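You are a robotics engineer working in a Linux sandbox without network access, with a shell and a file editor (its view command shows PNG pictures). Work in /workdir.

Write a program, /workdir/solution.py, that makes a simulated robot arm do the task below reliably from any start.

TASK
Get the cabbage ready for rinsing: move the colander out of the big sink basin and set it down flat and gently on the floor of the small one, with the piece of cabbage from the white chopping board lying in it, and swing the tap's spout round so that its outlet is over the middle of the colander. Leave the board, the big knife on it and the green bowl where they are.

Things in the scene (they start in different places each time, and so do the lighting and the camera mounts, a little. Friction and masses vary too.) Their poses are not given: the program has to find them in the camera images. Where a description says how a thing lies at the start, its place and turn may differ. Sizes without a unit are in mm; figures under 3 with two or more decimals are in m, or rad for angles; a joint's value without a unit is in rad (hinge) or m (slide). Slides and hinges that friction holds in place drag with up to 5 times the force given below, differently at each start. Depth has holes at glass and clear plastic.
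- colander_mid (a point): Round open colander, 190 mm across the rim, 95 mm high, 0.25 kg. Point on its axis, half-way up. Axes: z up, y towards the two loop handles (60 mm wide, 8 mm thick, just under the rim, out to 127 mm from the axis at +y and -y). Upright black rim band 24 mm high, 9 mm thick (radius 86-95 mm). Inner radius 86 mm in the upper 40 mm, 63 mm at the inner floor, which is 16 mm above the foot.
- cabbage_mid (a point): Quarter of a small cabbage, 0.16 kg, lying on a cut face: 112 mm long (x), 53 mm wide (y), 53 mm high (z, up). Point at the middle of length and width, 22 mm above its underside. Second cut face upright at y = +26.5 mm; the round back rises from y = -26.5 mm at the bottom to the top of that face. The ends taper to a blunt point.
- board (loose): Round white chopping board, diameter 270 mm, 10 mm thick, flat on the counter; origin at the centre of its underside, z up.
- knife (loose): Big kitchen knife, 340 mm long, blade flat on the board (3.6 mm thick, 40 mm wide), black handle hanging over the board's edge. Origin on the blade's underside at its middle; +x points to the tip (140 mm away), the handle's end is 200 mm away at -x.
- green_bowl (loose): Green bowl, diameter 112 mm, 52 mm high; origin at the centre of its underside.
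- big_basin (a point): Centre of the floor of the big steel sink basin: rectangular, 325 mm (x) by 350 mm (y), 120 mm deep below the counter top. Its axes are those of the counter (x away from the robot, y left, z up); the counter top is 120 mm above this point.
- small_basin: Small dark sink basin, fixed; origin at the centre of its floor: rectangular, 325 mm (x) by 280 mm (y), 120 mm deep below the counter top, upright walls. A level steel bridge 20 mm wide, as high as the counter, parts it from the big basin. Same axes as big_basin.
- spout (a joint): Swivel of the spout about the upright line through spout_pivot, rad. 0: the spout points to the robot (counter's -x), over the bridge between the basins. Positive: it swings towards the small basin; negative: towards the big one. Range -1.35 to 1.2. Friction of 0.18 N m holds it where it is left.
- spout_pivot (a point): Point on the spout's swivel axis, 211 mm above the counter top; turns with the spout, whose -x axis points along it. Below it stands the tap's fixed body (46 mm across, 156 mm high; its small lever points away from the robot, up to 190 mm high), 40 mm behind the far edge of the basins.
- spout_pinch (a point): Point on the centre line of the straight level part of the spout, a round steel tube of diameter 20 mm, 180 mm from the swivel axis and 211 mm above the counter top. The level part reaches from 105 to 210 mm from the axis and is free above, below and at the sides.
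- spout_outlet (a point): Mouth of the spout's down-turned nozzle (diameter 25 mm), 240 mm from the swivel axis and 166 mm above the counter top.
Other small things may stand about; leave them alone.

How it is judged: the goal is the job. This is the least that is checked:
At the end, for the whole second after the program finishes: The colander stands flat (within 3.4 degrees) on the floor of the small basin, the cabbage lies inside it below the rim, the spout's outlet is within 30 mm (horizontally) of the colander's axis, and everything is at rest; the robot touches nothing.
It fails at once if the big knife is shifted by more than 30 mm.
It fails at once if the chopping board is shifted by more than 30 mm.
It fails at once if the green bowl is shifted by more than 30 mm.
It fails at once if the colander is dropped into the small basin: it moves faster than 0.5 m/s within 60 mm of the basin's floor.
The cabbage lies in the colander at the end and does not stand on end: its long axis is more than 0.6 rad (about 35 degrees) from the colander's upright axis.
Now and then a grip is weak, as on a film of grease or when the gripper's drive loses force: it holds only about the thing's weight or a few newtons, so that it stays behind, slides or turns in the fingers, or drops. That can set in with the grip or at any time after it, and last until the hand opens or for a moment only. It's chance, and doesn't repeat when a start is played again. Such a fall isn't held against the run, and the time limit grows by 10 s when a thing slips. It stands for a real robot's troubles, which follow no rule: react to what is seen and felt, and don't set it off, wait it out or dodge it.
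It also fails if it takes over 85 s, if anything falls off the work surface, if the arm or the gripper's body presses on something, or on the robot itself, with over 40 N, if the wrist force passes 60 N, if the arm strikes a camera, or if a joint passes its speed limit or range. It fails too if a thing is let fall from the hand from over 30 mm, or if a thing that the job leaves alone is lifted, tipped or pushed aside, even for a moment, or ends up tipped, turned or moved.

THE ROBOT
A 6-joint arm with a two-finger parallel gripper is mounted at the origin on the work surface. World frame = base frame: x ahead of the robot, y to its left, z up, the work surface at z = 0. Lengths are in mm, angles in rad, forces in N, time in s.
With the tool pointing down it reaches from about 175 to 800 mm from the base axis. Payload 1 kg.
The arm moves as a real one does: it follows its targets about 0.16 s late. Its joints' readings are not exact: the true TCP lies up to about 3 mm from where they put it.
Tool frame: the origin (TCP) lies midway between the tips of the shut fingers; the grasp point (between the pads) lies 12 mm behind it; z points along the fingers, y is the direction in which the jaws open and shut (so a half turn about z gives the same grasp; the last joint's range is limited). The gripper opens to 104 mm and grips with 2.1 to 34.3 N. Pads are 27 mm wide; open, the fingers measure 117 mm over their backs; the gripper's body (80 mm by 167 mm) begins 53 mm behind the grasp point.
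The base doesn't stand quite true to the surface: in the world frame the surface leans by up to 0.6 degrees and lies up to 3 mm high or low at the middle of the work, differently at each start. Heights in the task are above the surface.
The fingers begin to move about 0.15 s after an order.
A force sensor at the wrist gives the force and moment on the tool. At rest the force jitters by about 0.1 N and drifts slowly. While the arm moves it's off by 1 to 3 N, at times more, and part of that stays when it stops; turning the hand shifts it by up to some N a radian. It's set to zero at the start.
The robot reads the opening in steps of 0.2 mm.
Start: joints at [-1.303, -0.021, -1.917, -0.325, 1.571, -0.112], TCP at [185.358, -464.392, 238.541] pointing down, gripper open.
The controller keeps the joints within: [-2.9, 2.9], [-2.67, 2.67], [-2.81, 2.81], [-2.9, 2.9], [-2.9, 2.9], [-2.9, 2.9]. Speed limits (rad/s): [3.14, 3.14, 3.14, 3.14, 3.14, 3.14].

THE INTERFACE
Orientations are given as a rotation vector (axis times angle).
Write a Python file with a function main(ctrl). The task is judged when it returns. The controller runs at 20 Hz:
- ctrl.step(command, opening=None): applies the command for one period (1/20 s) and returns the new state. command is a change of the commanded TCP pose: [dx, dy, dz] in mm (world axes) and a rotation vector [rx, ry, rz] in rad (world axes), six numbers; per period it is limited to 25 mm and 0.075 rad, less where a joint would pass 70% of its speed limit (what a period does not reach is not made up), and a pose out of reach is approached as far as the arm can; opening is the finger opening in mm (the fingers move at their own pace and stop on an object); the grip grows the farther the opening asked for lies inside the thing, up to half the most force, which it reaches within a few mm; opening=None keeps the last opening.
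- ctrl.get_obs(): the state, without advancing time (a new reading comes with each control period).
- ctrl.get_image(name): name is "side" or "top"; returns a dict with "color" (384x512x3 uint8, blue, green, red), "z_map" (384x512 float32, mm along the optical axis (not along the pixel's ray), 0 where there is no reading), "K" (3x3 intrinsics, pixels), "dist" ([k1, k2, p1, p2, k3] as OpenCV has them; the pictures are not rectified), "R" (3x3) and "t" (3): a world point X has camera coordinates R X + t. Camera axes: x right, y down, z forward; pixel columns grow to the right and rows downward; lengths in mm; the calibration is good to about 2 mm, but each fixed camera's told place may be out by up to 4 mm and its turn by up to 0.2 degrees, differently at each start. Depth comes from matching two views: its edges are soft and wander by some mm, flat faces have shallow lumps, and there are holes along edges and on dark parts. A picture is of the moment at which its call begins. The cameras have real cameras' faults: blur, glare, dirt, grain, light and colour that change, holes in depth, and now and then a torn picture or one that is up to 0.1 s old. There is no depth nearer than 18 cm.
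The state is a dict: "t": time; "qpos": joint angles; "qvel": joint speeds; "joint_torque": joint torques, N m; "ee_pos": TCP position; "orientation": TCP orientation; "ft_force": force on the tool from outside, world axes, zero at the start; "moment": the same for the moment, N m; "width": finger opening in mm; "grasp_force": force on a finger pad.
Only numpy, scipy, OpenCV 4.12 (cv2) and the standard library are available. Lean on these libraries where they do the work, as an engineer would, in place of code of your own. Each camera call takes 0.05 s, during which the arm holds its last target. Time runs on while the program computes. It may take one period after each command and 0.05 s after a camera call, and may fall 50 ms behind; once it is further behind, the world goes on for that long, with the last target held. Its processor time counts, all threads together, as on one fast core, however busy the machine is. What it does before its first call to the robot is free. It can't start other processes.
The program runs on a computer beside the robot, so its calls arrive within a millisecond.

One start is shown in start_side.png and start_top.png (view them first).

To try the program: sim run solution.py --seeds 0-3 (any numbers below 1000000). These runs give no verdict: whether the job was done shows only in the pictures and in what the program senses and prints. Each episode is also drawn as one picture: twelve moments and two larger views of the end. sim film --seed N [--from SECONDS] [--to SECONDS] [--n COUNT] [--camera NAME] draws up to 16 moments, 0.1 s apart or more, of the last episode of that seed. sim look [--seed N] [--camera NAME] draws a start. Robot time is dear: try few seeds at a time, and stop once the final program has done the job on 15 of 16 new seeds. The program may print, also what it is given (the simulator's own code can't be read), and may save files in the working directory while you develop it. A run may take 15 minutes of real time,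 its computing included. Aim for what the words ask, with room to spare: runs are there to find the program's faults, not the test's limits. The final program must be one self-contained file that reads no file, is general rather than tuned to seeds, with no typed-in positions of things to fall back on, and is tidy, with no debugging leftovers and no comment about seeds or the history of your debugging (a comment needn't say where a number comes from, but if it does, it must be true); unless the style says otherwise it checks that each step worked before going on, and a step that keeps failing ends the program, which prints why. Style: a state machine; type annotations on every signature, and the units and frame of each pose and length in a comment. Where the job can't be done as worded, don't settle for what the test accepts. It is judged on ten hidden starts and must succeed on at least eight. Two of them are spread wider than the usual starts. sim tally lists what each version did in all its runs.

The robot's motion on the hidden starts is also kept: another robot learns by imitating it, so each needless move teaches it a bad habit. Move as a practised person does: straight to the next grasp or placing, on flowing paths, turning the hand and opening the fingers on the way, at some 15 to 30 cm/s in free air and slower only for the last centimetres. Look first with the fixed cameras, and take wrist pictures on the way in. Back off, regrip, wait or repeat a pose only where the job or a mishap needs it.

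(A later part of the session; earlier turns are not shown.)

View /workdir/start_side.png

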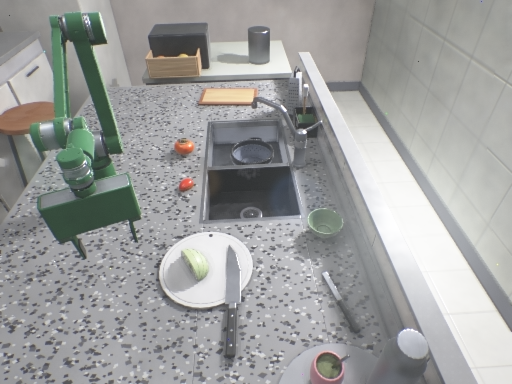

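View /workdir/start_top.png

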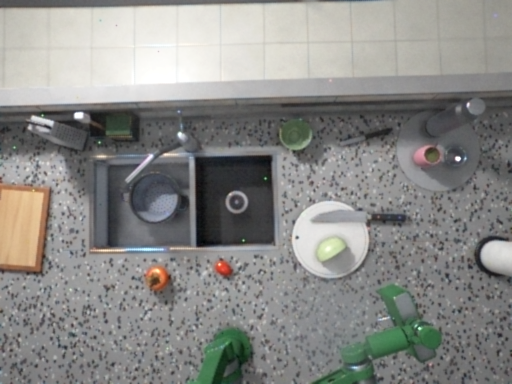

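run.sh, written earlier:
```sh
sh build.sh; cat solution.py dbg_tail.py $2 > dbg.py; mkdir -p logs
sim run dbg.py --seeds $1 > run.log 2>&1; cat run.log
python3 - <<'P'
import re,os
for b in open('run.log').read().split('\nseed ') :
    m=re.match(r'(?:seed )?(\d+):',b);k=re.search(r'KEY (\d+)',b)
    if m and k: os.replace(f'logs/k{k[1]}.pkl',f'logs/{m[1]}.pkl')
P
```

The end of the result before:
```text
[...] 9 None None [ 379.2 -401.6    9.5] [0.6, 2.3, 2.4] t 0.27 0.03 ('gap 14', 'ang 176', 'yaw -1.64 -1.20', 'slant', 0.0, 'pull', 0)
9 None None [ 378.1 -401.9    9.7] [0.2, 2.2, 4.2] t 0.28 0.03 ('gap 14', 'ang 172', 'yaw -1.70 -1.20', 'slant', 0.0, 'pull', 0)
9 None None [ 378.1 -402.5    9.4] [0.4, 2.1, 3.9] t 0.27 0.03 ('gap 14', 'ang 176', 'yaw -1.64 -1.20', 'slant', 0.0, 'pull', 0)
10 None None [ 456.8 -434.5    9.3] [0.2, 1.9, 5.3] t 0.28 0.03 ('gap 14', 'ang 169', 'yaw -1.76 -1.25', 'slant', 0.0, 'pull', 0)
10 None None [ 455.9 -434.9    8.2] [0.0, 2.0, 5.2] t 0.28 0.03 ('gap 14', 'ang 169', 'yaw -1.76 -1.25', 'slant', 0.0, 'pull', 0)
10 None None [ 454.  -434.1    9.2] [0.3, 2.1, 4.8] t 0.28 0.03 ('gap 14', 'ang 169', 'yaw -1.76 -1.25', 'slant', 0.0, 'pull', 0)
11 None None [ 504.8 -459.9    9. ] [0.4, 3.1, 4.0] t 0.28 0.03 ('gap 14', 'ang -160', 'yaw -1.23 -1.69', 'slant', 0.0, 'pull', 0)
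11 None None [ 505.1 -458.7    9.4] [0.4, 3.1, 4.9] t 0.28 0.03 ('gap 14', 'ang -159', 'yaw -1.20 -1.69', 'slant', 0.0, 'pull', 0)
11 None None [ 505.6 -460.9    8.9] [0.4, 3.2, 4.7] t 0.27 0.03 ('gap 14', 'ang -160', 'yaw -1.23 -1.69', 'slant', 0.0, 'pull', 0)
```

```bash
cd /workdir; sh run.sh 0-1; ls pics . logs
```

```text
seed 0: ran (25.61 s, 0.26 s of it while the program computed)
  peaks (forces smoothed over 0.04 s; joint_speed as a share of its limit): {'wrist_N': 5.63, 'joint_speed': 0.45}
  printed:
      0.0 s  SURVEY
          col [  44.  218. -120.] tilt 0.00 h 13 fill None spout -0.89 err 33 None
      0.0 s  GRASP_COLANDER
      5.0 s  PLACE_COLANDER
      9.7 s  GRASP_CABBAGE
          col [  19. -150. -120.] tilt 0.00 h 51 fill None spout -0.89 err 337 gap 14
     13.2 s  PLACE_CABBAGE
     16.9 s  AIM_SPOUT
          col [  18. -149. -120.] tilt 0.00 h 49 fill 67 spout -0.89 err 336 gap 14
     24.1 s  SURVEY
          col [  19. -151. -120.] tilt 0.00 h 51 fill 68 spout 0.70 err 4 gap 14
     24.1 s  done
    KEY 111600
seed 1: ran (30.58 s, 0.43 s of it while the program computed)
  peaks (forces smoothed over 0.04 s; joint_speed as a share of its limit): {'wrist_N': 23.33, 'joint_speed': 0.52}
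  printed:
      0.0 s  SURVEY
          col [  16.  183. -120.] tilt 0.00 h -3 fill None spout -0.96 err 51 None
      0.0 s  GRASP_COLANDER
      4.7 s  PLACE_COLANDER
      8.7 s  GRASP_CABBAGE
          col [  18. -148. -120.] tilt 0.00 h -48 fill None spout -0.96 err 348 gap 15
     12.5 s  PLACE_CABBAGE
     16.5 s  AIM_SPOUT
          col [  18. -147. -120.] tilt 0.00 h -50 fill 66 spout -0.96 err 346 gap 15
     22.0 s  the spout is stuck
     22.0 s  RECOVER
     24.3 s  SURVEY
          col [  18. -148. -120.] tilt 0.00 h -50 fill 67 spout -0.05 err 169 gap 15
     24.3 s  AIM_SPOUT
          col [  17. -148. -120.] tilt 0.00 h -46 fill 67 spout -0.05 err 169 gap 15
     29.1 s  SURVEY
          col [  17. -147. -120.] tilt 0.00 h -53 fill 67 spout 0.66 err 3 gap 15
     29.1 s  done
    KEY 91610
seed 0 drawn, picture: /workdir/pics/film_15_0.png
seed 1 drawn, picture: /workdir/pics/film_15_1.png
2 run
.:
build.sh
cap.log
cap.py
data
dbg.py
dbg_tail.py
logs
mont.py
p1_head.py
p2_vision.py
p3_motion.py
p4_plan.py
p5_job.py
pics
run.log
run.sh
solution.py
start_side.png
start_top.png
tp.py
tv.py
tv2.py
util.py
v.py
v2.py
vis.py

logs:
0.pkl
1.pkl

pics:
a.png
b.png
film_15_0.png
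film_15_1.png
m_side.png
m_top.png
```

View /workdir/pics/film_15_0.png

```bash
cd /workdir; cat > lg.py <<'E'
import pickle,sys,numpy as np
np.set_printoptions(precision=1,suppress=True,linewidth=220,floatmode='fixed')
log,ims=pickle.load(open(f'logs/{sys.argv[1]}.pkl','rb'));a,b,n=map(float,sys.argv[2:5])
p=ims[0][1]['ee_pos'].copy()
for i,(c,o,r) in enumerate(log):
    p+=c[:3]
    if a<=r['t']<=b and i%n==0: print('%.2f'%r['t'],r['ee_pos'],'e',p-r['ee_pos'],'v %3.0f'%(np.linalg.norm(c[:3])*20),o and round(o),'w %.1f g %.1f'%(r['width'],r['grasp_force']),'F',r['ft_force'],'M',(r['moment']*1000).astype(int))
E
python3 lg.py 0 0 30 3; echo; python3 lg.py 1 19.8 22.4 2
```

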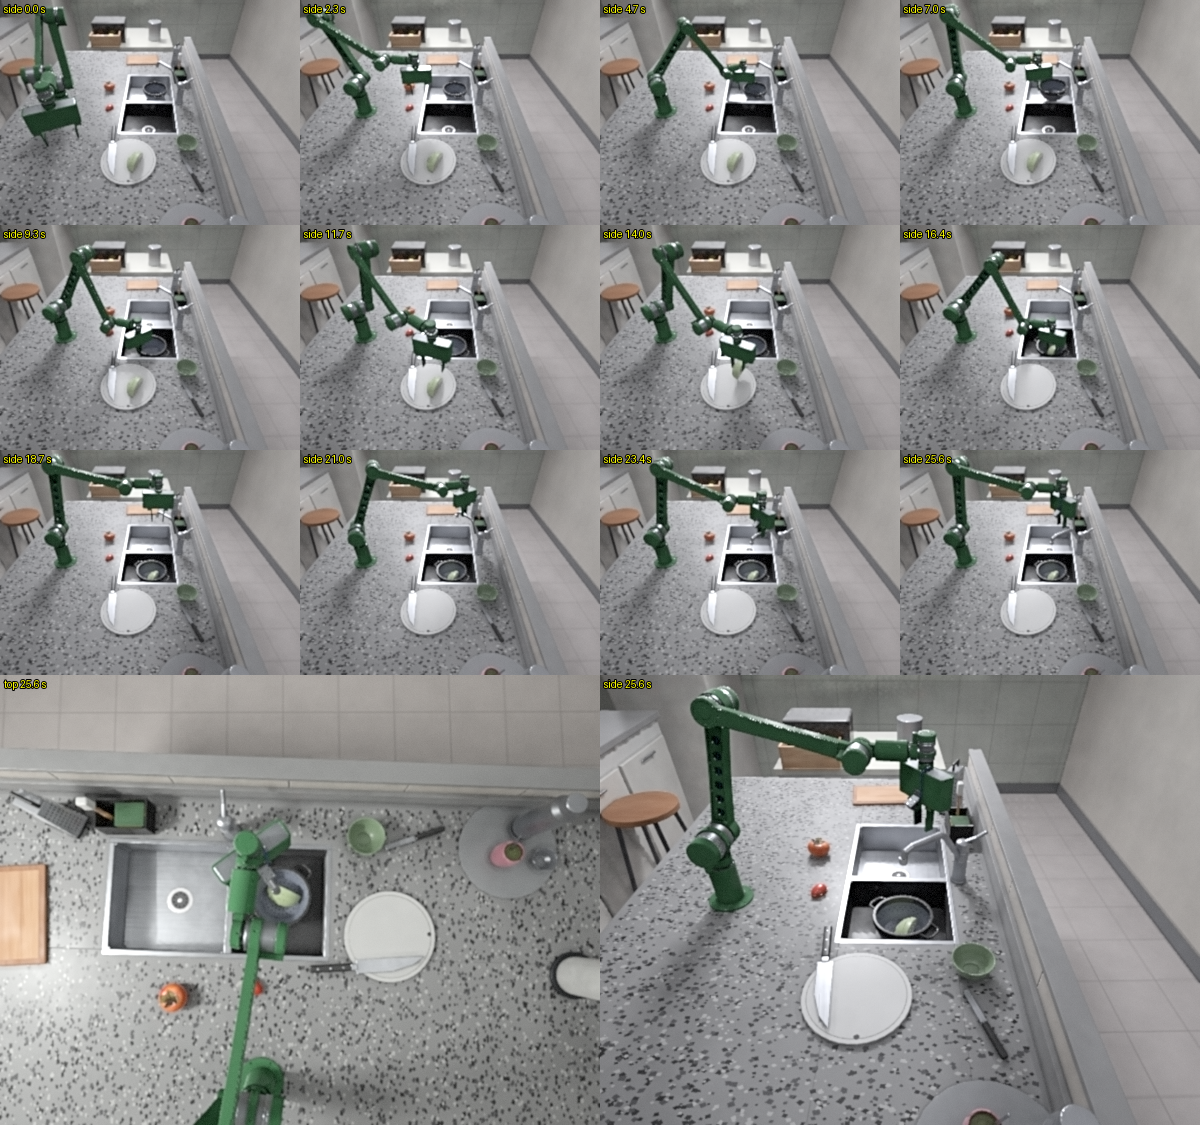

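```text
0.30 [ 185.7 -461.8  235.8] e [ 0.5  1.3 -0.3] v  28 65 w 103.8 g 0.0 F [-0.1 -0.0 -0.1] M [ -1 -11   5]
0.45 [ 185.4 -460.9  237.0] e [ 5.4 13.5 -4.2] v 136 65 w 97.5 g 0.0 F [ 0.4 -0.3  0.4] M [-27  -2   7]
0.60 [ 189.6 -447.5  234.6] e [11.7 29.7 -8.1] v 252 65 w 68.1 g 0.0 F [-1.4 -0.8  0.0] M [-57  89   6]
0.75 [ 200.6 -418.3  228.6] e [ 14.6  39.8 -10.4] v 285 65 w 65.1 g 0.0 F [-1.1 -0.9  0.7] M [-11  10  -5]
0.90 [ 214.3 -380.7  220.7] e [ 14.8  41.7 -11.0] v 285 65 w 64.9 g 0.0 F [-0.3 -0.6 -0.2] M [ 0 -6 -3]
1.05 [ 228.6 -341.4  212.5] e [ 14.5  41.8 -11.1] v 285 65 w 64.9 g 0.0 F [ 0.3 -0.0  0.2] M [  0 -15  -4]
1.20 [ 242.9 -301.7  204.1] e [ 14.2  41.7 -11.1] v 285 65 w 64.9 g 0.0 F [ 1.2  0.6 -0.4] M [ -3 -10  -1]
1.35 [ 257.3 -262.0  195.7] e [ 13.8  41.5 -11.1] v 285 65 w 64.9 g 0.0 F [ 0.3  0.4 -1.1] M [ -2 -16  -7]
1.50 [ 271.5 -222.4  187.2] e [ 13.6  41.2 -11.0] v 285 65 w 64.9 g 0.0 F [ 0.9  0.5 -0.1] M [ -5 -23  -5]
1.65 [ 285.4 -182.9  178.8] e [ 13.6  41.2 -10.9] v 285 65 w 64.9 g 0.0 F [1.0 0.4 0.8] M [  0 -32  -3]
1.80 [ 299.3 -143.5  170.4] e [ 13.7  41.4 -10.9] v 285 65 w 64.9 g 0.0 F [ 0.5  0.1 -0.3] M [-20 -32   3]
1.95 [ 313.3 -104.3  162.6] e [ 13.7  41.6 -11.5] v 285 65 w 64.9 g 0.0 F [ 2.2 -0.4 -0.3] M [ -8 -35  -1]
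2.10 [327.1 -65.0 154.3] e [ 13.8  41.7 -11.6] v 285 65 w 64.9 g 0.0 F [ 1.0 -0.4  0.6] M [-13 -37   5]
2.25 [339.8 -25.3 144.6] e [ 15.1  41.6 -10.3] v 285 65 w 64.9 g 0.0 F [ 1.5 -0.4  0.4] M [-11 -33   0]
2.40 [353.4  13.9 136.2] e [ 15.5  41.8 -10.2] v 285 65 w 64.9 g 0.0 F [ 1.5 -0.6 -0.6] M [-19 -53  -2]
2.55 [367.2  53.2 128.0] e [ 15.6  42.0 -10.4] v 285 65 w 64.9 g 0.0 F [ 1.4 -0.6 -0.2] M [-19 -53  -1]
2.70 [381.0  92.4 119.9] e [ 15.8  42.2 -10.7] v 285 65 w 64.9 g 0.0 F [ 1.6  0.0 -0.7] M [-18 -53  -1]
2.85 [394.9 131.8 111.7] e [ 15.8  42.4 -10.9] v 285 65 w 64.9 g 0.0 F [ 2.0 -1.4  0.4] M [-24 -58  -4]
3.00 [408.8 171.2 103.5] e [ 15.9  42.5 -11.1] v 285 65 w 64.9 g 0.0 F [ 1.3 -2.2  0.4] M [-26 -65  -8]
3.15 [422.8 210.6  95.3] e [ 15.9  42.5 -11.2] v 285 65 w 64.9 g 0.0 F [ 2.3 -0.8 -0.5] M [-19 -67  -1]
3.30 [436.9 250.0  86.6] e [ 16.7  40.1 -17.1] v 284 65 w 64.9 g 0.0 F [ 2.3 -1.3 -0.1] M [-18 -59   0]
3.45 [452.2 286.5  70.9] e [ 17.5  27.2 -32.5] v 286 None w 64.9 g 0.0 F [ 1.9 -0.6  1.1] M [  4 -73  -6]
3.60 [467.2 309.2  41.0] e [ 14.1   9.6 -37.2] v 210 None w 64.9 g 0.0 F [ 1.8 -0.3 -0.8] M [  9 -87   1]
3.75 [477.3 315.7   8.8] e [  9.5   2.7 -24.8] v 109 None w 64.9 g 0.0 F [ 2.5 -0.8 -0.7] M [-15 -76  -5]
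3.90 [483.4 316.7 -12.2] e [  7.9   1.4 -19.5] v 109 None w 64.9 g 0.0 F [ 2.5 -1.4 -0.8] M [-24 -84   1]
4.05 [488.3 316.7 -28.4] e [  6.6   1.1 -15.7] v  53 None w 64.9 g 0.0 F [ 2.4 -1.0 -0.1] M [-19 -75  -2]
4.20 [492.2 315.9 -39.4] e [ 3.0  1.8 -5.9] v   0 None w 64.9 g 0.0 F [ 2.5 -1.2 -0.1] M [-23 -78   3]
4.35 [494.3 315.3 -41.9] e [ 0.9  2.5 -3.4] v   0 None w 64.9 g 0.0 F [ 2.3 -1.2 -0.2] M [-21 -75   6]
4.50 [494.8 315.2 -42.3] e [ 0.4  2.5 -3.0] v   0 None w 64.9 g 0.0 F [ 2.4 -1.0 -0.1] M [-30 -64   0]
4.65 [494.8 315.4 -42.5] e [ 0.5  2.3 -2.8] v   0 0 w 64.9 g 0.0 F [ 2.4 -0.9 -0.2] M [-28 -69  -1]
4.80 [494.8 315.3 -42.5] e [ 0.4  2.5 -2.8] v   0 None w 58.8 g 0.0 F [ 2.4 -0.9 -0.2] M [-34 -69  -8]
4.95 [494.9 315.2 -42.6] e [ 0.4  2.5 -2.7] v   0 None w 19.9 g 0.0 F [ 2.3 -0.9 -0.2] M [-29 -61   4]
5.10 [495.2 314.8 -42.7] e [-0.7  3.0 -1.5] v  25 None w 10.1 g 16.4 F [ 2.3 -0.9 -1.1] M [   4 -128   35]
5.25 [493.8 314.4 -41.5] e [-7.7  3.8  9.0] v 138 None w 10.1 g 16.4 F [ 2.8 -1.5 -1.8] M [ 16 -76   6]
5.40 [484.3 313.1 -29.8] e [-11.5   5.6  24.5] v 218 None w 10.1 g 16.6 F [ 2.0 -0.6 -4.0] M [-21 128  -1]
5.55 [473.1 315.7  -3.5] e [-2.9  3.2 30.8] v 218 None w 10.1 g 16.6 F [ 2.1 -1.0 -1.7] M [-29 161  -6]
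5.70 [469.5 316.8  28.3] e [ 0.8  0.6 31.7] v 218 None w 10.1 g 16.7 F [ 2.4 -1.0 -1.7] M [11 89 -9]
5.85 [467.3 314.0  59.2] e [  2.7 -10.4  29.4] v 213 None w 10.1 g 16.7 F [ 2.4 -0.9 -2.7] M [ 41 130  17]
6.00 [468.9 300.6  88.4] e [  0.7 -25.2  13.1] v 208 None w 10.1 g 16.7 F [ 3.2  0.2 -0.8] M [54 88 17]
6.15 [468.6 273.9 101.2] e [  0.5 -29.6   1.0] v 208 None w 10.1 g 16.7 F [ 1.8 -0.4 -1.6] M [  0 122   0]
6.30 [467.6 243.0 103.0] e [  1.0 -29.8  -1.0] v 208 None w 10.1 g 16.7 F [ 0.9 -1.4 -2.3] M [-21 152  -3]
6.45 [467.1 211.8 103.1] e [  1.0 -29.9  -1.4] v 208 None w 10.1 g 16.7 F [ 1.4 -0.1 -2.7] M [-18 158   7]
6.60 [466.7 180.6 103.0] e [  0.9 -29.9  -1.4] v 208 None w 10.1 g 16.7 F [ 0.9 -0.8 -2.6] M [-29 162  -4]
6.75 [466.3 149.4 102.8] e [  0.8 -29.9  -1.5] v 208 None w 10.1 g 16.7 F [ 1.2 -0.4 -2.2] M [-32 167   0]
6.90 [466.0 117.5 102.7] e [  0.6 -29.2  -1.5] v 208 None w 10.1 g 16.7 F [ 0.3 -0.4 -1.2] M [-65 175  -7]
7.05 [465.6  86.4 102.5] e [  0.5 -29.2  -1.6] v 208 None w 10.1 g 16.7 F [ 0.7 -0.6 -1.9] M [-49 181   3]
7.20 [465.2  55.2 102.3] e [  0.5 -29.3  -1.6] v 208 None w 10.1 g 16.7 F [-0.1  0.0 -2.3] M [-57 186   1]
7.35 [464.7  24.0 102.1] e [  0.4 -29.3  -1.6] v 208 None w 10.1 g 16.7 F [ 0.8  0.2 -1.7] M [-69 197   5]
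7.50 [464.3  -7.2 101.9] e [  0.4 -29.3  -1.7] v 208 None w 10.1 g 16.7 F [-0.3  0.3 -2.2] M [-63 193   0]
7.65 [463.2 -38.3 101.9] e [  1.0 -29.2  -4.0] v 208 None w 10.1 g 16.7 F [-1.2 -0.2 -2.4] M [-82 190   0]
7.80 [462.6 -68.8  97.9] e [  1.1 -25.0 -16.6] v 213 None w 10.1 g 16.7 F [-0.4  0.7 -1.7] M [-90 199   1]
7.95 [463.2 -96.3  82.1] e [  0.3  -8.2 -31.3] v 218 None w 10.1 g 16.7 F [-1.6 -1.7 -1.3] M [-362  264    5]
8.10 [ 463.3 -107.1   53.5] e [  0.3   2.1 -35.4] v 218 None w 10.1 g 16.7 F [-0.9  0.0 -1.9] M [-132  228    0]
8.25 [ 463.3 -109.2   21.3] e [  0.3   4.2 -34.8] v 195 None w 10.1 g 16.7 F [-0.7 -0.5 -2.3] M [-112  208   10]
8.40 [ 462.6 -109.3   -8.6] e [  0.9   4.3 -22.2] v  75 None w 10.1 g 16.7 F [-0.9 -0.2 -2.3] M [-101  213    4]
8.55 [ 461.1 -108.7  -26.5] e [  2.4   3.7 -10.6] v  40 None w 10.1 g 16.7 F [-1.2 -0.0 -3.1] M [-109  242   12]
8.70 [ 462.4 -108.1  -34.0] e [ 1.2  3.1 -9.0] v  40 None w 10.1 g 16.7 F [-1.0 -0.2 -2.3] M [-106  210    3]
8.85 [ 463.3 -106.6  -40.1] e [ 0.3  1.6 -8.1] v  25 None w 10.1 g 16.7 F [-1.3  0.3 -2.7] M [-100  207   -2]
9.00 [ 463.7 -106.6  -44.6] e [-0.2  1.6 -4.6] v   0 None w 10.1 g 16.6 F [-1.4 -0.2 -0.9] M [  5 160  15]
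9.15 [ 464.4 -107.1  -45.3] e [-0.9  2.0 -3.9] v   0 None w 10.1 g 16.6 F [-1.9  0.1  1.8] M [112 319  43]
9.30 [ 464.5 -107.2  -45.4] e [-0.9  2.1 -3.8] v   0 None w 10.1 g 16.6 F [-2.2  0.2  3.1] M [126 340  54]
9.45 [ 464.4 -107.3  -45.6] e [-0.9  2.3 -3.7] v   0 36 w 10.1 g 16.6 F [-2.3  0.5  3.8] M [164 334  59]
9.60 [ 463.7 -107.8  -46.3] e [-0.1  2.7 -2.9] v   0 None w 16.4 g 0.0 F [-0.9 -0.0 -0.0] M [22 55  3]
9.75 [ 463.4 -108.1  -46.6] e [ 0.2  3.1 -1.3] v  27 None w 35.0 g 0.0 F [-1.2 -0.1 -0.1] M [15 38  2]
9.90 [ 462.5 -107.9  -45.0] e [ 1.1  2.9 11.2] v 134 None w 35.9 g 0.0 F [-1.4  0.4 -0.7] M [12 30  1]
10.05 [ 462.6 -107.8  -29.5] e [ 1.0  2.8 27.5] v 251 None w 36.0 g 0.0 F [-1.1  0.8 -1.0] M [18 34  2]
10.20 [ 463.2 -108.0    2.0] e [ 0.4  3.0 38.6] v 285 None w 36.0 g 0.0 F [-1.1  0.7 -0.8] M [ 5 22 -1]
10.35 [ 462.7 -107.8   41.7] e [ 0.5 -3.9 40.0] v 270 None w 36.0 g 0.0 F [-1.0 -0.6 -0.8] M [13 42  7]
10.50 [ 462.8 -116.0   80.6] e [ -1.0 -18.0  26.6] v 227 86 w 36.0 g 0.0 F [-0.6  0.2  1.2] M [37 31  1]
10.65 [ 461.6 -138.1  105.5] e [ -1.8 -29.8   8.9] v 232 86 w 53.7 g 0.0 F [ 0.1 -0.2  1.1] M [30  9  4]
10.80 [ 459.4 -170.0  115.2] e [ -1.8 -32.7   0.8] v 232 86 w 83.1 g 0.0 F [-0.8 -1.1  0.4] M [10 -7  5]
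10.95 [ 456.8 -204.7  118.1] e [ -1.3 -32.7  -0.6] v 232 86 w 85.6 g 0.0 F [ 1.6 -0.7 -0.1] M [  3 -29  -3]
11.10 [ 454.6 -239.3  119.8] e [ -1.3 -32.8  -0.8] v 232 86 w 85.6 g 0.0 F [ 1.5 -1.3 -0.4] M [ -5 -38   3]
11.25 [ 452.5 -274.0  121.3] e [ -1.3 -32.9  -0.8] v 232 86 w 85.6 g 0.0 F [ 2.1 -0.3  0.2] M [-16 -57  -4]
11.40 [ 450.4 -308.7  122.8] e [ -1.3 -32.9  -0.8] v 232 86 w 85.6 g 0.0 F [ 2.5 -1.6 -0.5] M [-35 -85   5]
11.55 [ 448.3 -343.4  124.4] e [ -1.3 -32.1  -2.0] v 215 86 w 85.6 g 0.0 F [ 2.8 -1.6 -0.2] M [-42 -97   0]
11.70 [ 445.8 -376.7  123.3] e [ -0.1 -19.4 -15.8] v 174 None w 85.6 g 0.0 F [ 3.2 -2.9  0.8] M [ -84 -125   10]
11.85 [ 443.3 -398.4  107.6] e [  2.0  -3.3 -34.4] v 254 None w 85.6 g 0.0 F [ 3.1 -3.4  1.1] M [-106 -112    4]
12.00 [ 443.4 -405.7   77.6] e [  2.0   4.0 -31.0] v 139 None w 85.6 g 0.0 F [ 4.0 -3.2 -0.6] M [ -97 -115    6]
12.15 [ 443.1 -406.3   51.9] e [  2.3   4.7 -21.6] v 108 None w 85.6 g 0.0 F [ 4.2 -2.6 -0.4] M [ -85 -120   11]
12.30 [ 443.3 -406.3   34.7] e [  2.0   4.7 -13.1] v  26 None w 85.6 g 0.0 F [ 3.4 -2.2 -0.6] M [ -71 -122    9]
12.45 [ 443.7 -405.6   26.3] e [ 1.7  4.0 -4.7] v   0 None w 85.6 g 0.0 F [ 3.3 -2.5  0.0] M [ -73 -114    4]
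12.60 [ 444.8 -404.8   25.0] e [ 0.5  3.1 -3.4] v   0 None w 85.6 g 0.0 F [ 4.0 -2.3  0.1] M [ -74 -116    4]
12.75 [ 446.2 -403.2   24.7] e [-0.8  1.5 -3.1] v   0 None w 85.6 g 0.0 F [ 3.3 -2.6  0.2] M [ -80 -110    1]
13.05 [ 446.2 -403.0   24.4] e [-0.8  1.4 -2.8] v   0 None w 67.9 g 0.0 F [ 3.7 -2.5  0.0] M [ -74 -125    1]
13.20 [ 445.5 -403.7   24.2] e [-0.1  2.0 -2.6] v   0 None w 50.0 g 15.8 F [ 3.9 -2.4  0.4] M [-110 -163    8]
13.35 [ 445.2 -403.5   24.2] e [0.1 1.8 6.3] v  98 None w 50.0 g 15.8 F [ 4.4 -2.9 -0.1] M [-149 -183   12]
13.50 [ 443.4 -402.6   32.5] e [ 3.3  5.7 22.5] v 192 None w 50.0 g 15.6 F [ 3.5 -2.2 -2.2] M [ -69 -112    9]
13.65 [ 444.4 -399.9   55.6] e [ 8.9 26.0 12.9] v 213 None w 50.0 g 15.6 F [ 3.4 -2.9 -1.1] M [-104 -150    6]
13.80 [ 451.7 -378.0   69.0] e [10.5 35.6  0.0] v 218 None w 50.0 g 15.6 F [ 2.9 -3.9 -0.2] M [-111 -103    5]
13.95 [ 460.9 -345.9   70.6] e [10.3 35.0 -1.4] v 218 None w 50.0 g 15.6 F [ 2.6 -2.7 -0.9] M [-70 -98   6]
14.10 [ 470.9 -313.0   71.1] e [ 9.3 33.6 -1.7] v 218 None w 50.0 g 15.6 F [ 3.2 -2.1 -0.2] M [ -81 -106    5]
14.25 [ 480.1 -281.1   71.3] e [ 9.1 33.2 -1.7] v 218 None w 50.0 g 15.6 F [ 3.8 -2.7 -1.4] M [ -68 -109    5]
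14.40 [ 489.1 -249.5   71.6] e [ 9.1 33.1 -1.7] v 218 None w 50.0 g 15.6 F [ 4.1 -3.3 -1.6] M [ -75 -116    2]
14.55 [ 498.0 -218.2   71.8] e [ 9.2 33.2 -1.8] v 218 None w 50.0 g 15.6 F [ 4.0 -2.4 -1.5] M [ -69 -104   -2]
14.70 [ 506.9 -186.7   72.0] e [ 9.2 33.3 -1.8] v 218 None w 50.0 g 15.6 F [ 3.7 -2.5 -1.6] M [ -75 -109    1]
14.85 [ 515.8 -155.3   72.2] e [ 9.3 33.3 -1.8] v 218 None w 50.0 g 15.6 F [ 3.1 -2.5 -1.8] M [ -75 -103    9]
15.00 [ 524.4 -123.8   72.3] e [ 9.5 32.7 -7.3] v 218 None w 50.0 g 15.6 F [ 3.3 -2.9 -1.2] M [ -69 -112    9]
15.15 [532.8 -93.1  65.8] e [  7.9  26.0 -20.9] v 217 None w 50.0 g 15.6 F [ 2.8 -1.7 -0.9] M [ -64 -107    5]
15.30 [539.5 -70.1  46.2] e [  4.0  12.8 -32.1] v 218 None w 50.0 g 15.6 F [ 3.3 -2.0 -1.3] M [ -39 -118    0]
15.45 [543.2 -60.2  17.4] e [  0.5   3.5 -36.0] v 218 None w 50.0 g 15.6 F [ 4.3 -1.6 -0.5] M [ -43 -119   10]
15.60 [543.0 -58.0 -15.4] e [  0.7   1.3 -34.8] v 195 None w 50.0 g 15.6 F [ 4.2 -3.0 -1.1] M [ -72 -107    7]
15.75 [542.0 -58.3 -45.5] e [  1.7   1.6 -22.1] v  76 None w 50.0 g 15.6 F [ 4.4 -2.8 -1.9] M [ -84 -105    6]
15.90 [542.0 -58.1 -62.6] e [  1.7   1.5 -11.2] v  40 None w 50.0 g 15.6 F [ 3.8 -2.2 -1.8] M [ -62 -105   10]
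16.05 [543.2 -58.5 -70.2] e [ 0.5  1.8 -9.5] v  40 None w 50.0 g 15.6 F [ 3.6 -2.7 -1.3] M [ -69 -111    7]
16.20 [543.3 -58.5 -76.2] e [ 0.4  1.8 -5.8] v   0 None w 50.0 g 15.6 F [ 3.7 -2.7 -1.7] M [ -74 -112   11]
16.35 [543.3 -58.7 -78.8] e [ 0.3  2.0 -3.2] v   0 None w 50.0 g 15.6 F [ 3.6 -2.4 -1.2] M [ -74 -107    2]
16.50 [543.5 -59.0 -79.1] e [ 0.2  2.3 -2.9] v   0 None w 50.0 g 15.6 F [ 3.6 -2.3 -1.3] M [ -76 -108   11]
16.65 [543.4 -59.2 -79.2] e [ 0.3  2.5 -2.8] v   0 None w 50.0 g 15.6 F [ 3.6 -2.4 -1.2] M [ -73 -103    9]
16.80 [543.4 -59.2 -79.3] e [ 0.3  2.5 -2.8] v   0 None w 50.0 g 15.6 F [ 3.7 -2.4 -1.0] M [ -74 -107    4]
16.95 [543.9 -59.4 -78.9] e [-0.2  2.7 -3.1] v   0 None w 71.4 g 0.0 F [ 3.7 -2.4  0.1] M [ -73 -116    4]
17.10 [543.5 -59.3 -78.8] e [0.2 2.6 5.8] v 100 None w 74.0 g 0.0 F [ 3.8 -2.2 -0.4] M [ -76 -101    5]
17.25 [543.5 -59.3 -68.4] e [ 0.2  2.6 22.2] v 219 None w 74.0 g 0.0 F [ 3.3 -2.5 -0.4] M [ -84 -111    7]
17.40 [543.8 -59.4 -41.2] e [-0.1  2.7 36.8] v 289 None w 74.0 g 0.0 F [ 3.0 -2.4 -0.8] M [ -79 -111    3]
17.55 [544.7 -59.6  -1.1] e [-1.0  2.9 40.1] v 289 None w 74.0 g 0.0 F [ 3.8 -1.5 -1.3] M [ -77 -119    6]
17.70 [543.5 -59.3  40.6] e [ 0.2  2.6 41.7] v 289 None w 74.0 g 0.0 F [ 2.6 -2.5 -0.3] M [ -75 -114    8]
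17.85 [543.5 -59.3  83.8] e [ 0.4  3.6 41.9] v 289 None w 74.0 g 0.0 F [ 4.1 -1.8 -0.6] M [ -70 -116    4]
18.00 [544.0 -58.9 127.0] e [ 1.9  9.3 41.4] v 286 None w 74.0 g 0.0 F [ 2.9 -1.7 -0.5] M [ -77 -111    1]
18.15 [545.9 -54.6 169.2] e [ 4.2 18.9 38.4] v 275 None w 74.0 g 0.0 F [ 2.6 -2.5 -0.5] M [ -72 -113    6]
18.30 [550.4 -40.5 207.9] e [ 6.6 27.6 30.7] v 255 56 w 74.0 g 0.0 F [ 4.1 -2.5  0.4] M [ -82 -109    0]
18.45 [557.3 -18.0 238.6] e [ 8.5 34.5 19.5] v 238 56 w 60.2 g 0.0 F [ 2.3 -1.8  0.2] M [-70 -95  -1]
18.60 [566.0  10.8 259.7] e [ 9.5 37.9  7.3] v 231 56 w 56.2 g 0.0 F [ 1.4 -0.5  0.3] M [-49 -84  -4]
18.75 [575.5  42.6 269.4] e [10.0 39.0 -0.5] v 229 56 w 56.0 g 0.0 F [ 2.3 -1.4  0.9] M [-27 -61  -1]
18.90 [585.3  75.8 271.9] e [10.1 38.7 -2.8] v 229 56 w 56.0 g 0.0 F [ 1.7 -0.3 -0.1] M [-20 -46  -5]
19.05 [595.1 110.0 272.4] e [10.3 37.4 -3.1] v 229 56 w 56.0 g 0.0 F [ 0.6 -0.7  0.1] M [ -4 -35  -1]
19.20 [605.0 143.3 272.7] e [10.3 37.0 -3.2] v 229 56 w 56.0 g 0.0 F [-0.4 -0.4  0.8] M [ 0 -8  0]
19.35 [615.0 176.2 273.0] e [ 9.3 33.6 -5.2] v 179 56 w 56.0 g 0.0 F [-0.4 -0.4 -1.2] M [17 15  1]
19.50 [623.1 204.3 269.5] e [  5.4  19.6 -20.2] v 182 None w 56.0 g 0.0 F [-1.0  0.7  0.5] M [50 34  9]
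19.65 [628.1 218.9 252.0] e [  0.9   6.5 -29.2] v 141 None w 56.0 g 0.0 F [-1.2  1.0  0.5] M [45 32 14]
19.80 [628.9 222.1 228.6] e [  0.1   3.3 -21.7] v  97 None w 56.0 g 0.0 F [-1.8  0.6 -0.3] M [19 38 -4]
19.95 [629.1 221.8 212.7] e [-0.1  3.6 -9.8] v   0 None w 56.0 g 0.0 F [-1.6 -0.3 -0.2] M [18 53  7]
20.10 [629.0 222.2 207.2] e [-0.0  3.2 -4.4] v   0 None w 56.0 g 0.0 F [-1.4  0.0 -0.0] M [17 42  6]
20.25 [628.9 222.6 206.4] e [ 0.0  2.8 -3.5] v   0 None w 56.0 g 0.0 F [-1.5  0.2  0.0] M [ 7 50 11]
20.40 [628.8 222.8 205.9] e [ 0.2  2.6 -3.1] v   0 None w 56.0 g 0.0 F [-1.6  0.1 -0.0] M [ 8 44 12]
20.65 [628.7 222.8 205.6] e [ 0.3  2.5 -2.8] v   0 None w 38.3 g 0.0 F [-1.3  0.2  0.1] M [11 39  7]
20.80 [628.8 223.1 205.7] e [ 0.2  2.3 -2.8] v   0 None w 19.8 g 17.1 F [-0.7  0.2  0.4] M [ 44 -57 146]
20.95 [628.8 223.0 205.7] e [-1.8  0.7 -2.8] v  36 None w 19.8 g 17.1 F [-0.7  0.5  1.0] M [ 50 -78 125]
21.10 [626.2 221.0 205.6] e [-9.2 -5.9 -2.9] v 113 None w 19.8 g 17.1 F [0.9 0.8 2.5] M [  91 -245    7]
21.25 [615.9 212.4 205.5] e [-15.9 -14.6  -2.9] v 183 None w 19.8 g 17.1 F [1.2 0.8 2.1] M [ 103 -276    9]
21.40 [600.1 196.0 205.4] e [-16.1 -20.7  -2.9] v 184 None w 19.8 g 17.1 F [-0.6  1.8  1.2] M [ 124 -285   20]
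21.55 [584.5 174.5 205.2] e [-12.9 -23.8  -2.8] v 184 None w 19.8 g 17.1 F [-3.2  1.6  1.8] M [ 170 -192   20]
21.70 [572.3 150.2 205.0] e [ -8.9 -25.9  -2.8] v 184 None w 19.8 g 17.1 F [-3.5  0.3  1.7] M [185 -74  24]
21.85 [563.9 124.4 204.8] e [ -4.6 -27.3  -2.8] v 184 None w 19.8 g 17.1 F [-3.4  0.3  3.3] M [171 125  23]
22.00 [559.8  97.4 204.6] e [ -0.2 -28.0  -2.8] v 184 None w 19.8 g 17.1 F [-7.2  0.3  3.8] M [123 444  29]
22.15 [559.9  70.0 204.5] e [  4.3 -27.8  -2.8] v 184 None w 19.8 g 17.1 F [-9.2 -1.0  3.3] M [ 70 779  61]
22.30 [564.4  43.1 204.3] e [  8.7 -27.1  -2.9] v 184 None w 19.8 g 17.1 F [-4.3 -0.4  1.2] M [ 76 -48  60]
22.45 [573.0  17.4 204.2] e [ 11.3 -22.8  -2.9] v 139 None w 19.8 g 17.1 F [-5.9 -1.7  1.9] M [ 26 123  69]
22.60 [583.3  -2.8 204.1] e [  8.2 -13.8  -2.9] v  63 None w 19.8 g 17.1 F [-5.9 -2.4  2.0] M [ 43 -48  82]
22.75 [590.1 -13.4 204.1] e [ 2.8 -5.3 -2.9] v   0 None w 19.8 g 17.1 F [-4.1 -2.2  1.3] M [  93 -217   80]
22.90 [592.3 -16.6 204.1] e [ 0.6 -2.2 -2.9] v   0 None w 19.8 g 17.1 F [-2.9 -1.2  0.7] M [ 241 -427   64]
23.05 [592.7 -17.1 204.1] e [ 0.2 -1.6 -2.9] v   0 None w 19.8 g 17.1 F [-3.2 -1.4  1.0] M [ 240 -410   60]
23.20 [592.8 -17.2 204.1] e [ 0.1 -1.5 -2.9] v   0 None w 19.8 g 17.1 F [-3.1 -1.4  0.8] M [ 227 -411   51]
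23.35 [592.8 -17.2 204.1] e [ 0.1 -1.5 -2.9] v   0 None w 19.8 g 17.1 F [-3.0 -1.4  0.7] M [ 231 -415   56]
23.50 [591.5 -24.1 203.0] e [ 1.3  5.4 -0.5] v  25 None w 38.1 g 0.0 F [-6.5 -5.6 -0.4] M [-186  220   72]
23.65 [591.1 -23.5 203.5] e [ 1.8  4.8 11.4] v 121 None w 39.9 g 0.0 F [-6.8 -6.1 -0.8] M [-178  221   79]
23.80 [591.8 -21.8 217.6] e [ 1.1  3.1 24.0] v 189 None w 40.1 g 0.0 F [-5.9 -5.3 -0.6] M [-186  227   77]
23.95 [592.7 -20.9 242.3] e [ 0.2  2.2 17.4] v  86 None w 40.1 g 0.0 F [-5.6 -6.1 -0.1] M [-186  219   75]
24.10 [592.8 -20.8 259.5] e [0.0 2.1 3.7] v   0 None w 40.1 g 0.0 F [-6.6 -5.5  0.2] M [-176  217   78]

19.86 [614.8 302.7 198.3] e [-1.0 -1.0 -3.4] v   0 None w 56.0 g 0.0 F [ 0.9  0.7 -0.0] M [ 9 -3 18]
19.96 [615.2 302.2 197.6] e [-1.3 -0.5 -2.7] v   0 None w 56.0 g 0.0 F [0.7 0.9 0.2] M [-2 -9 10]
20.06 [615.3 301.8 197.1] e [-1.5 -0.1 -2.2] v   0 None w 56.0 g 0.0 F [0.4 1.0 0.2] M [-1 -6 13]
20.16 [615.4 301.5 196.9] e [-1.6  0.3 -2.0] v   0 None w 56.0 g 0.0 F [0.7 1.0 0.1] M [ 5 -7  2]
20.41 [615.5 301.2 196.5] e [-1.6  0.5 -1.6] v   0 None w 38.3 g 0.0 F [ 0.8  0.8 -0.0] M [15 -5 20]
20.51 [615.1 301.0 196.3] e [-1.3  0.7 -1.4] v   0 None w 21.2 g 2.1 F [-3.7 -1.3  2.0] M [-338  765   10]
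20.61 [615.2 301.1 196.3] e [-1.4  0.6 -1.4] v   0 None w 19.8 g 17.1 F [-2.8 -0.8  2.3] M [-244  616   14]
20.71 [615.2 301.1 196.3] e [-3.3 -1.0 -1.4] v  37 None w 19.8 g 17.1 F [-2.5 -0.7  3.1] M [-252  607   18]
20.81 [614.7 300.8 196.3] e [-8.7 -5.7 -1.3] v  89 None w 19.8 g 17.2 F [2.9 2.0 2.0] M [ 125 -290 -289]
20.91 [610.3 297.4 196.3] e [-13.7 -10.9  -1.3] v 140 None w 19.8 g 17.2 F [1.9 2.0 1.7] M [ 146 -200 -351]
21.01 [602.5 290.7 196.3] e [-17.7 -17.2  -1.2] v 184 None w 19.8 g 17.3 F [2.2 3.8 2.3] M [ 178 -111 -415]
21.11 [591.9 280.4 196.4] e [-18.2 -21.7  -1.2] v 185 None w 19.8 g 17.3 F [1.3 4.0 2.2] M [ 212   43 -475]
21.21 [580.8 267.3 196.4] e [-16.4 -24.6  -1.2] v 185 None w 19.8 g 17.3 F [-0.4  4.2  1.9] M [ 277  166 -497]
21.31 [570.5 252.6 196.5] e [-13.8 -26.8  -1.1] v 185 None w 19.8 g 17.4 F [-0.8  4.4  2.3] M [ 327  332 -500]
21.41 [561.8 236.8 196.5] e [-10.8 -28.5  -1.1] v 185 None w 19.9 g 17.4 F [-1.8  4.6  3.1] M [ 392  543 -519]
21.51 [554.7 220.2 196.5] e [ -7.7 -30.0  -1.1] v 185 None w 19.9 g 17.5 F [-4.5  5.7  2.9] M [ 417  913 -538]
21.61 [549.4 203.0 196.5] e [ -4.3 -31.3  -1.1] v 185 None w 19.9 g 17.5 F [-7.1  5.6  5.3] M [ 478 1290 -485]
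21.71 [545.8 185.5 196.4] e [ -0.8 -32.3  -1.1] v 185 None w 20.1 g 17.5 F [-10.1   6.4   8.1] M [ 494 1926 -445]
21.81 [544.1 167.6 196.4] e [  2.8 -32.9  -1.1] v 185 None w 20.3 g 17.5 F [-15.3   6.3  10.8] M [ 433 2845 -383]
21.91 [544.0 152.1 196.3] e [ 0.4 12.2 -0.1] v 297 None w 20.1 g 17.1 F [-19.9   2.2  11.6] M [  59 3622 -160]
22.01 [544.2 152.3 196.2] e [-0.1 15.3  0.1] v   0 45 w 19.8 g 17.1 F [-14.8  -0.3   9.1] M [-802 2796   94]
22.11 [544.1 158.6 196.3] e [0.0 9.0 0.1] v   0 None w 19.8 g 17.1 F [-6.8  1.1  5.1] M [-735 1461   16]
22.21 [545.2 162.4 196.4] e [-1.0  5.2 -0.0] v   0 None w 36.8 g 0.0 F [ 1.8  2.9 -0.0] M [-97 -42  62]
22.31 [545.2 165.0 196.7] e [-1.1  2.7  0.8] v  24 None w 43.9 g 0.0 F [ 1.6  3.9 -0.1] M [ 33 -18  73]
```

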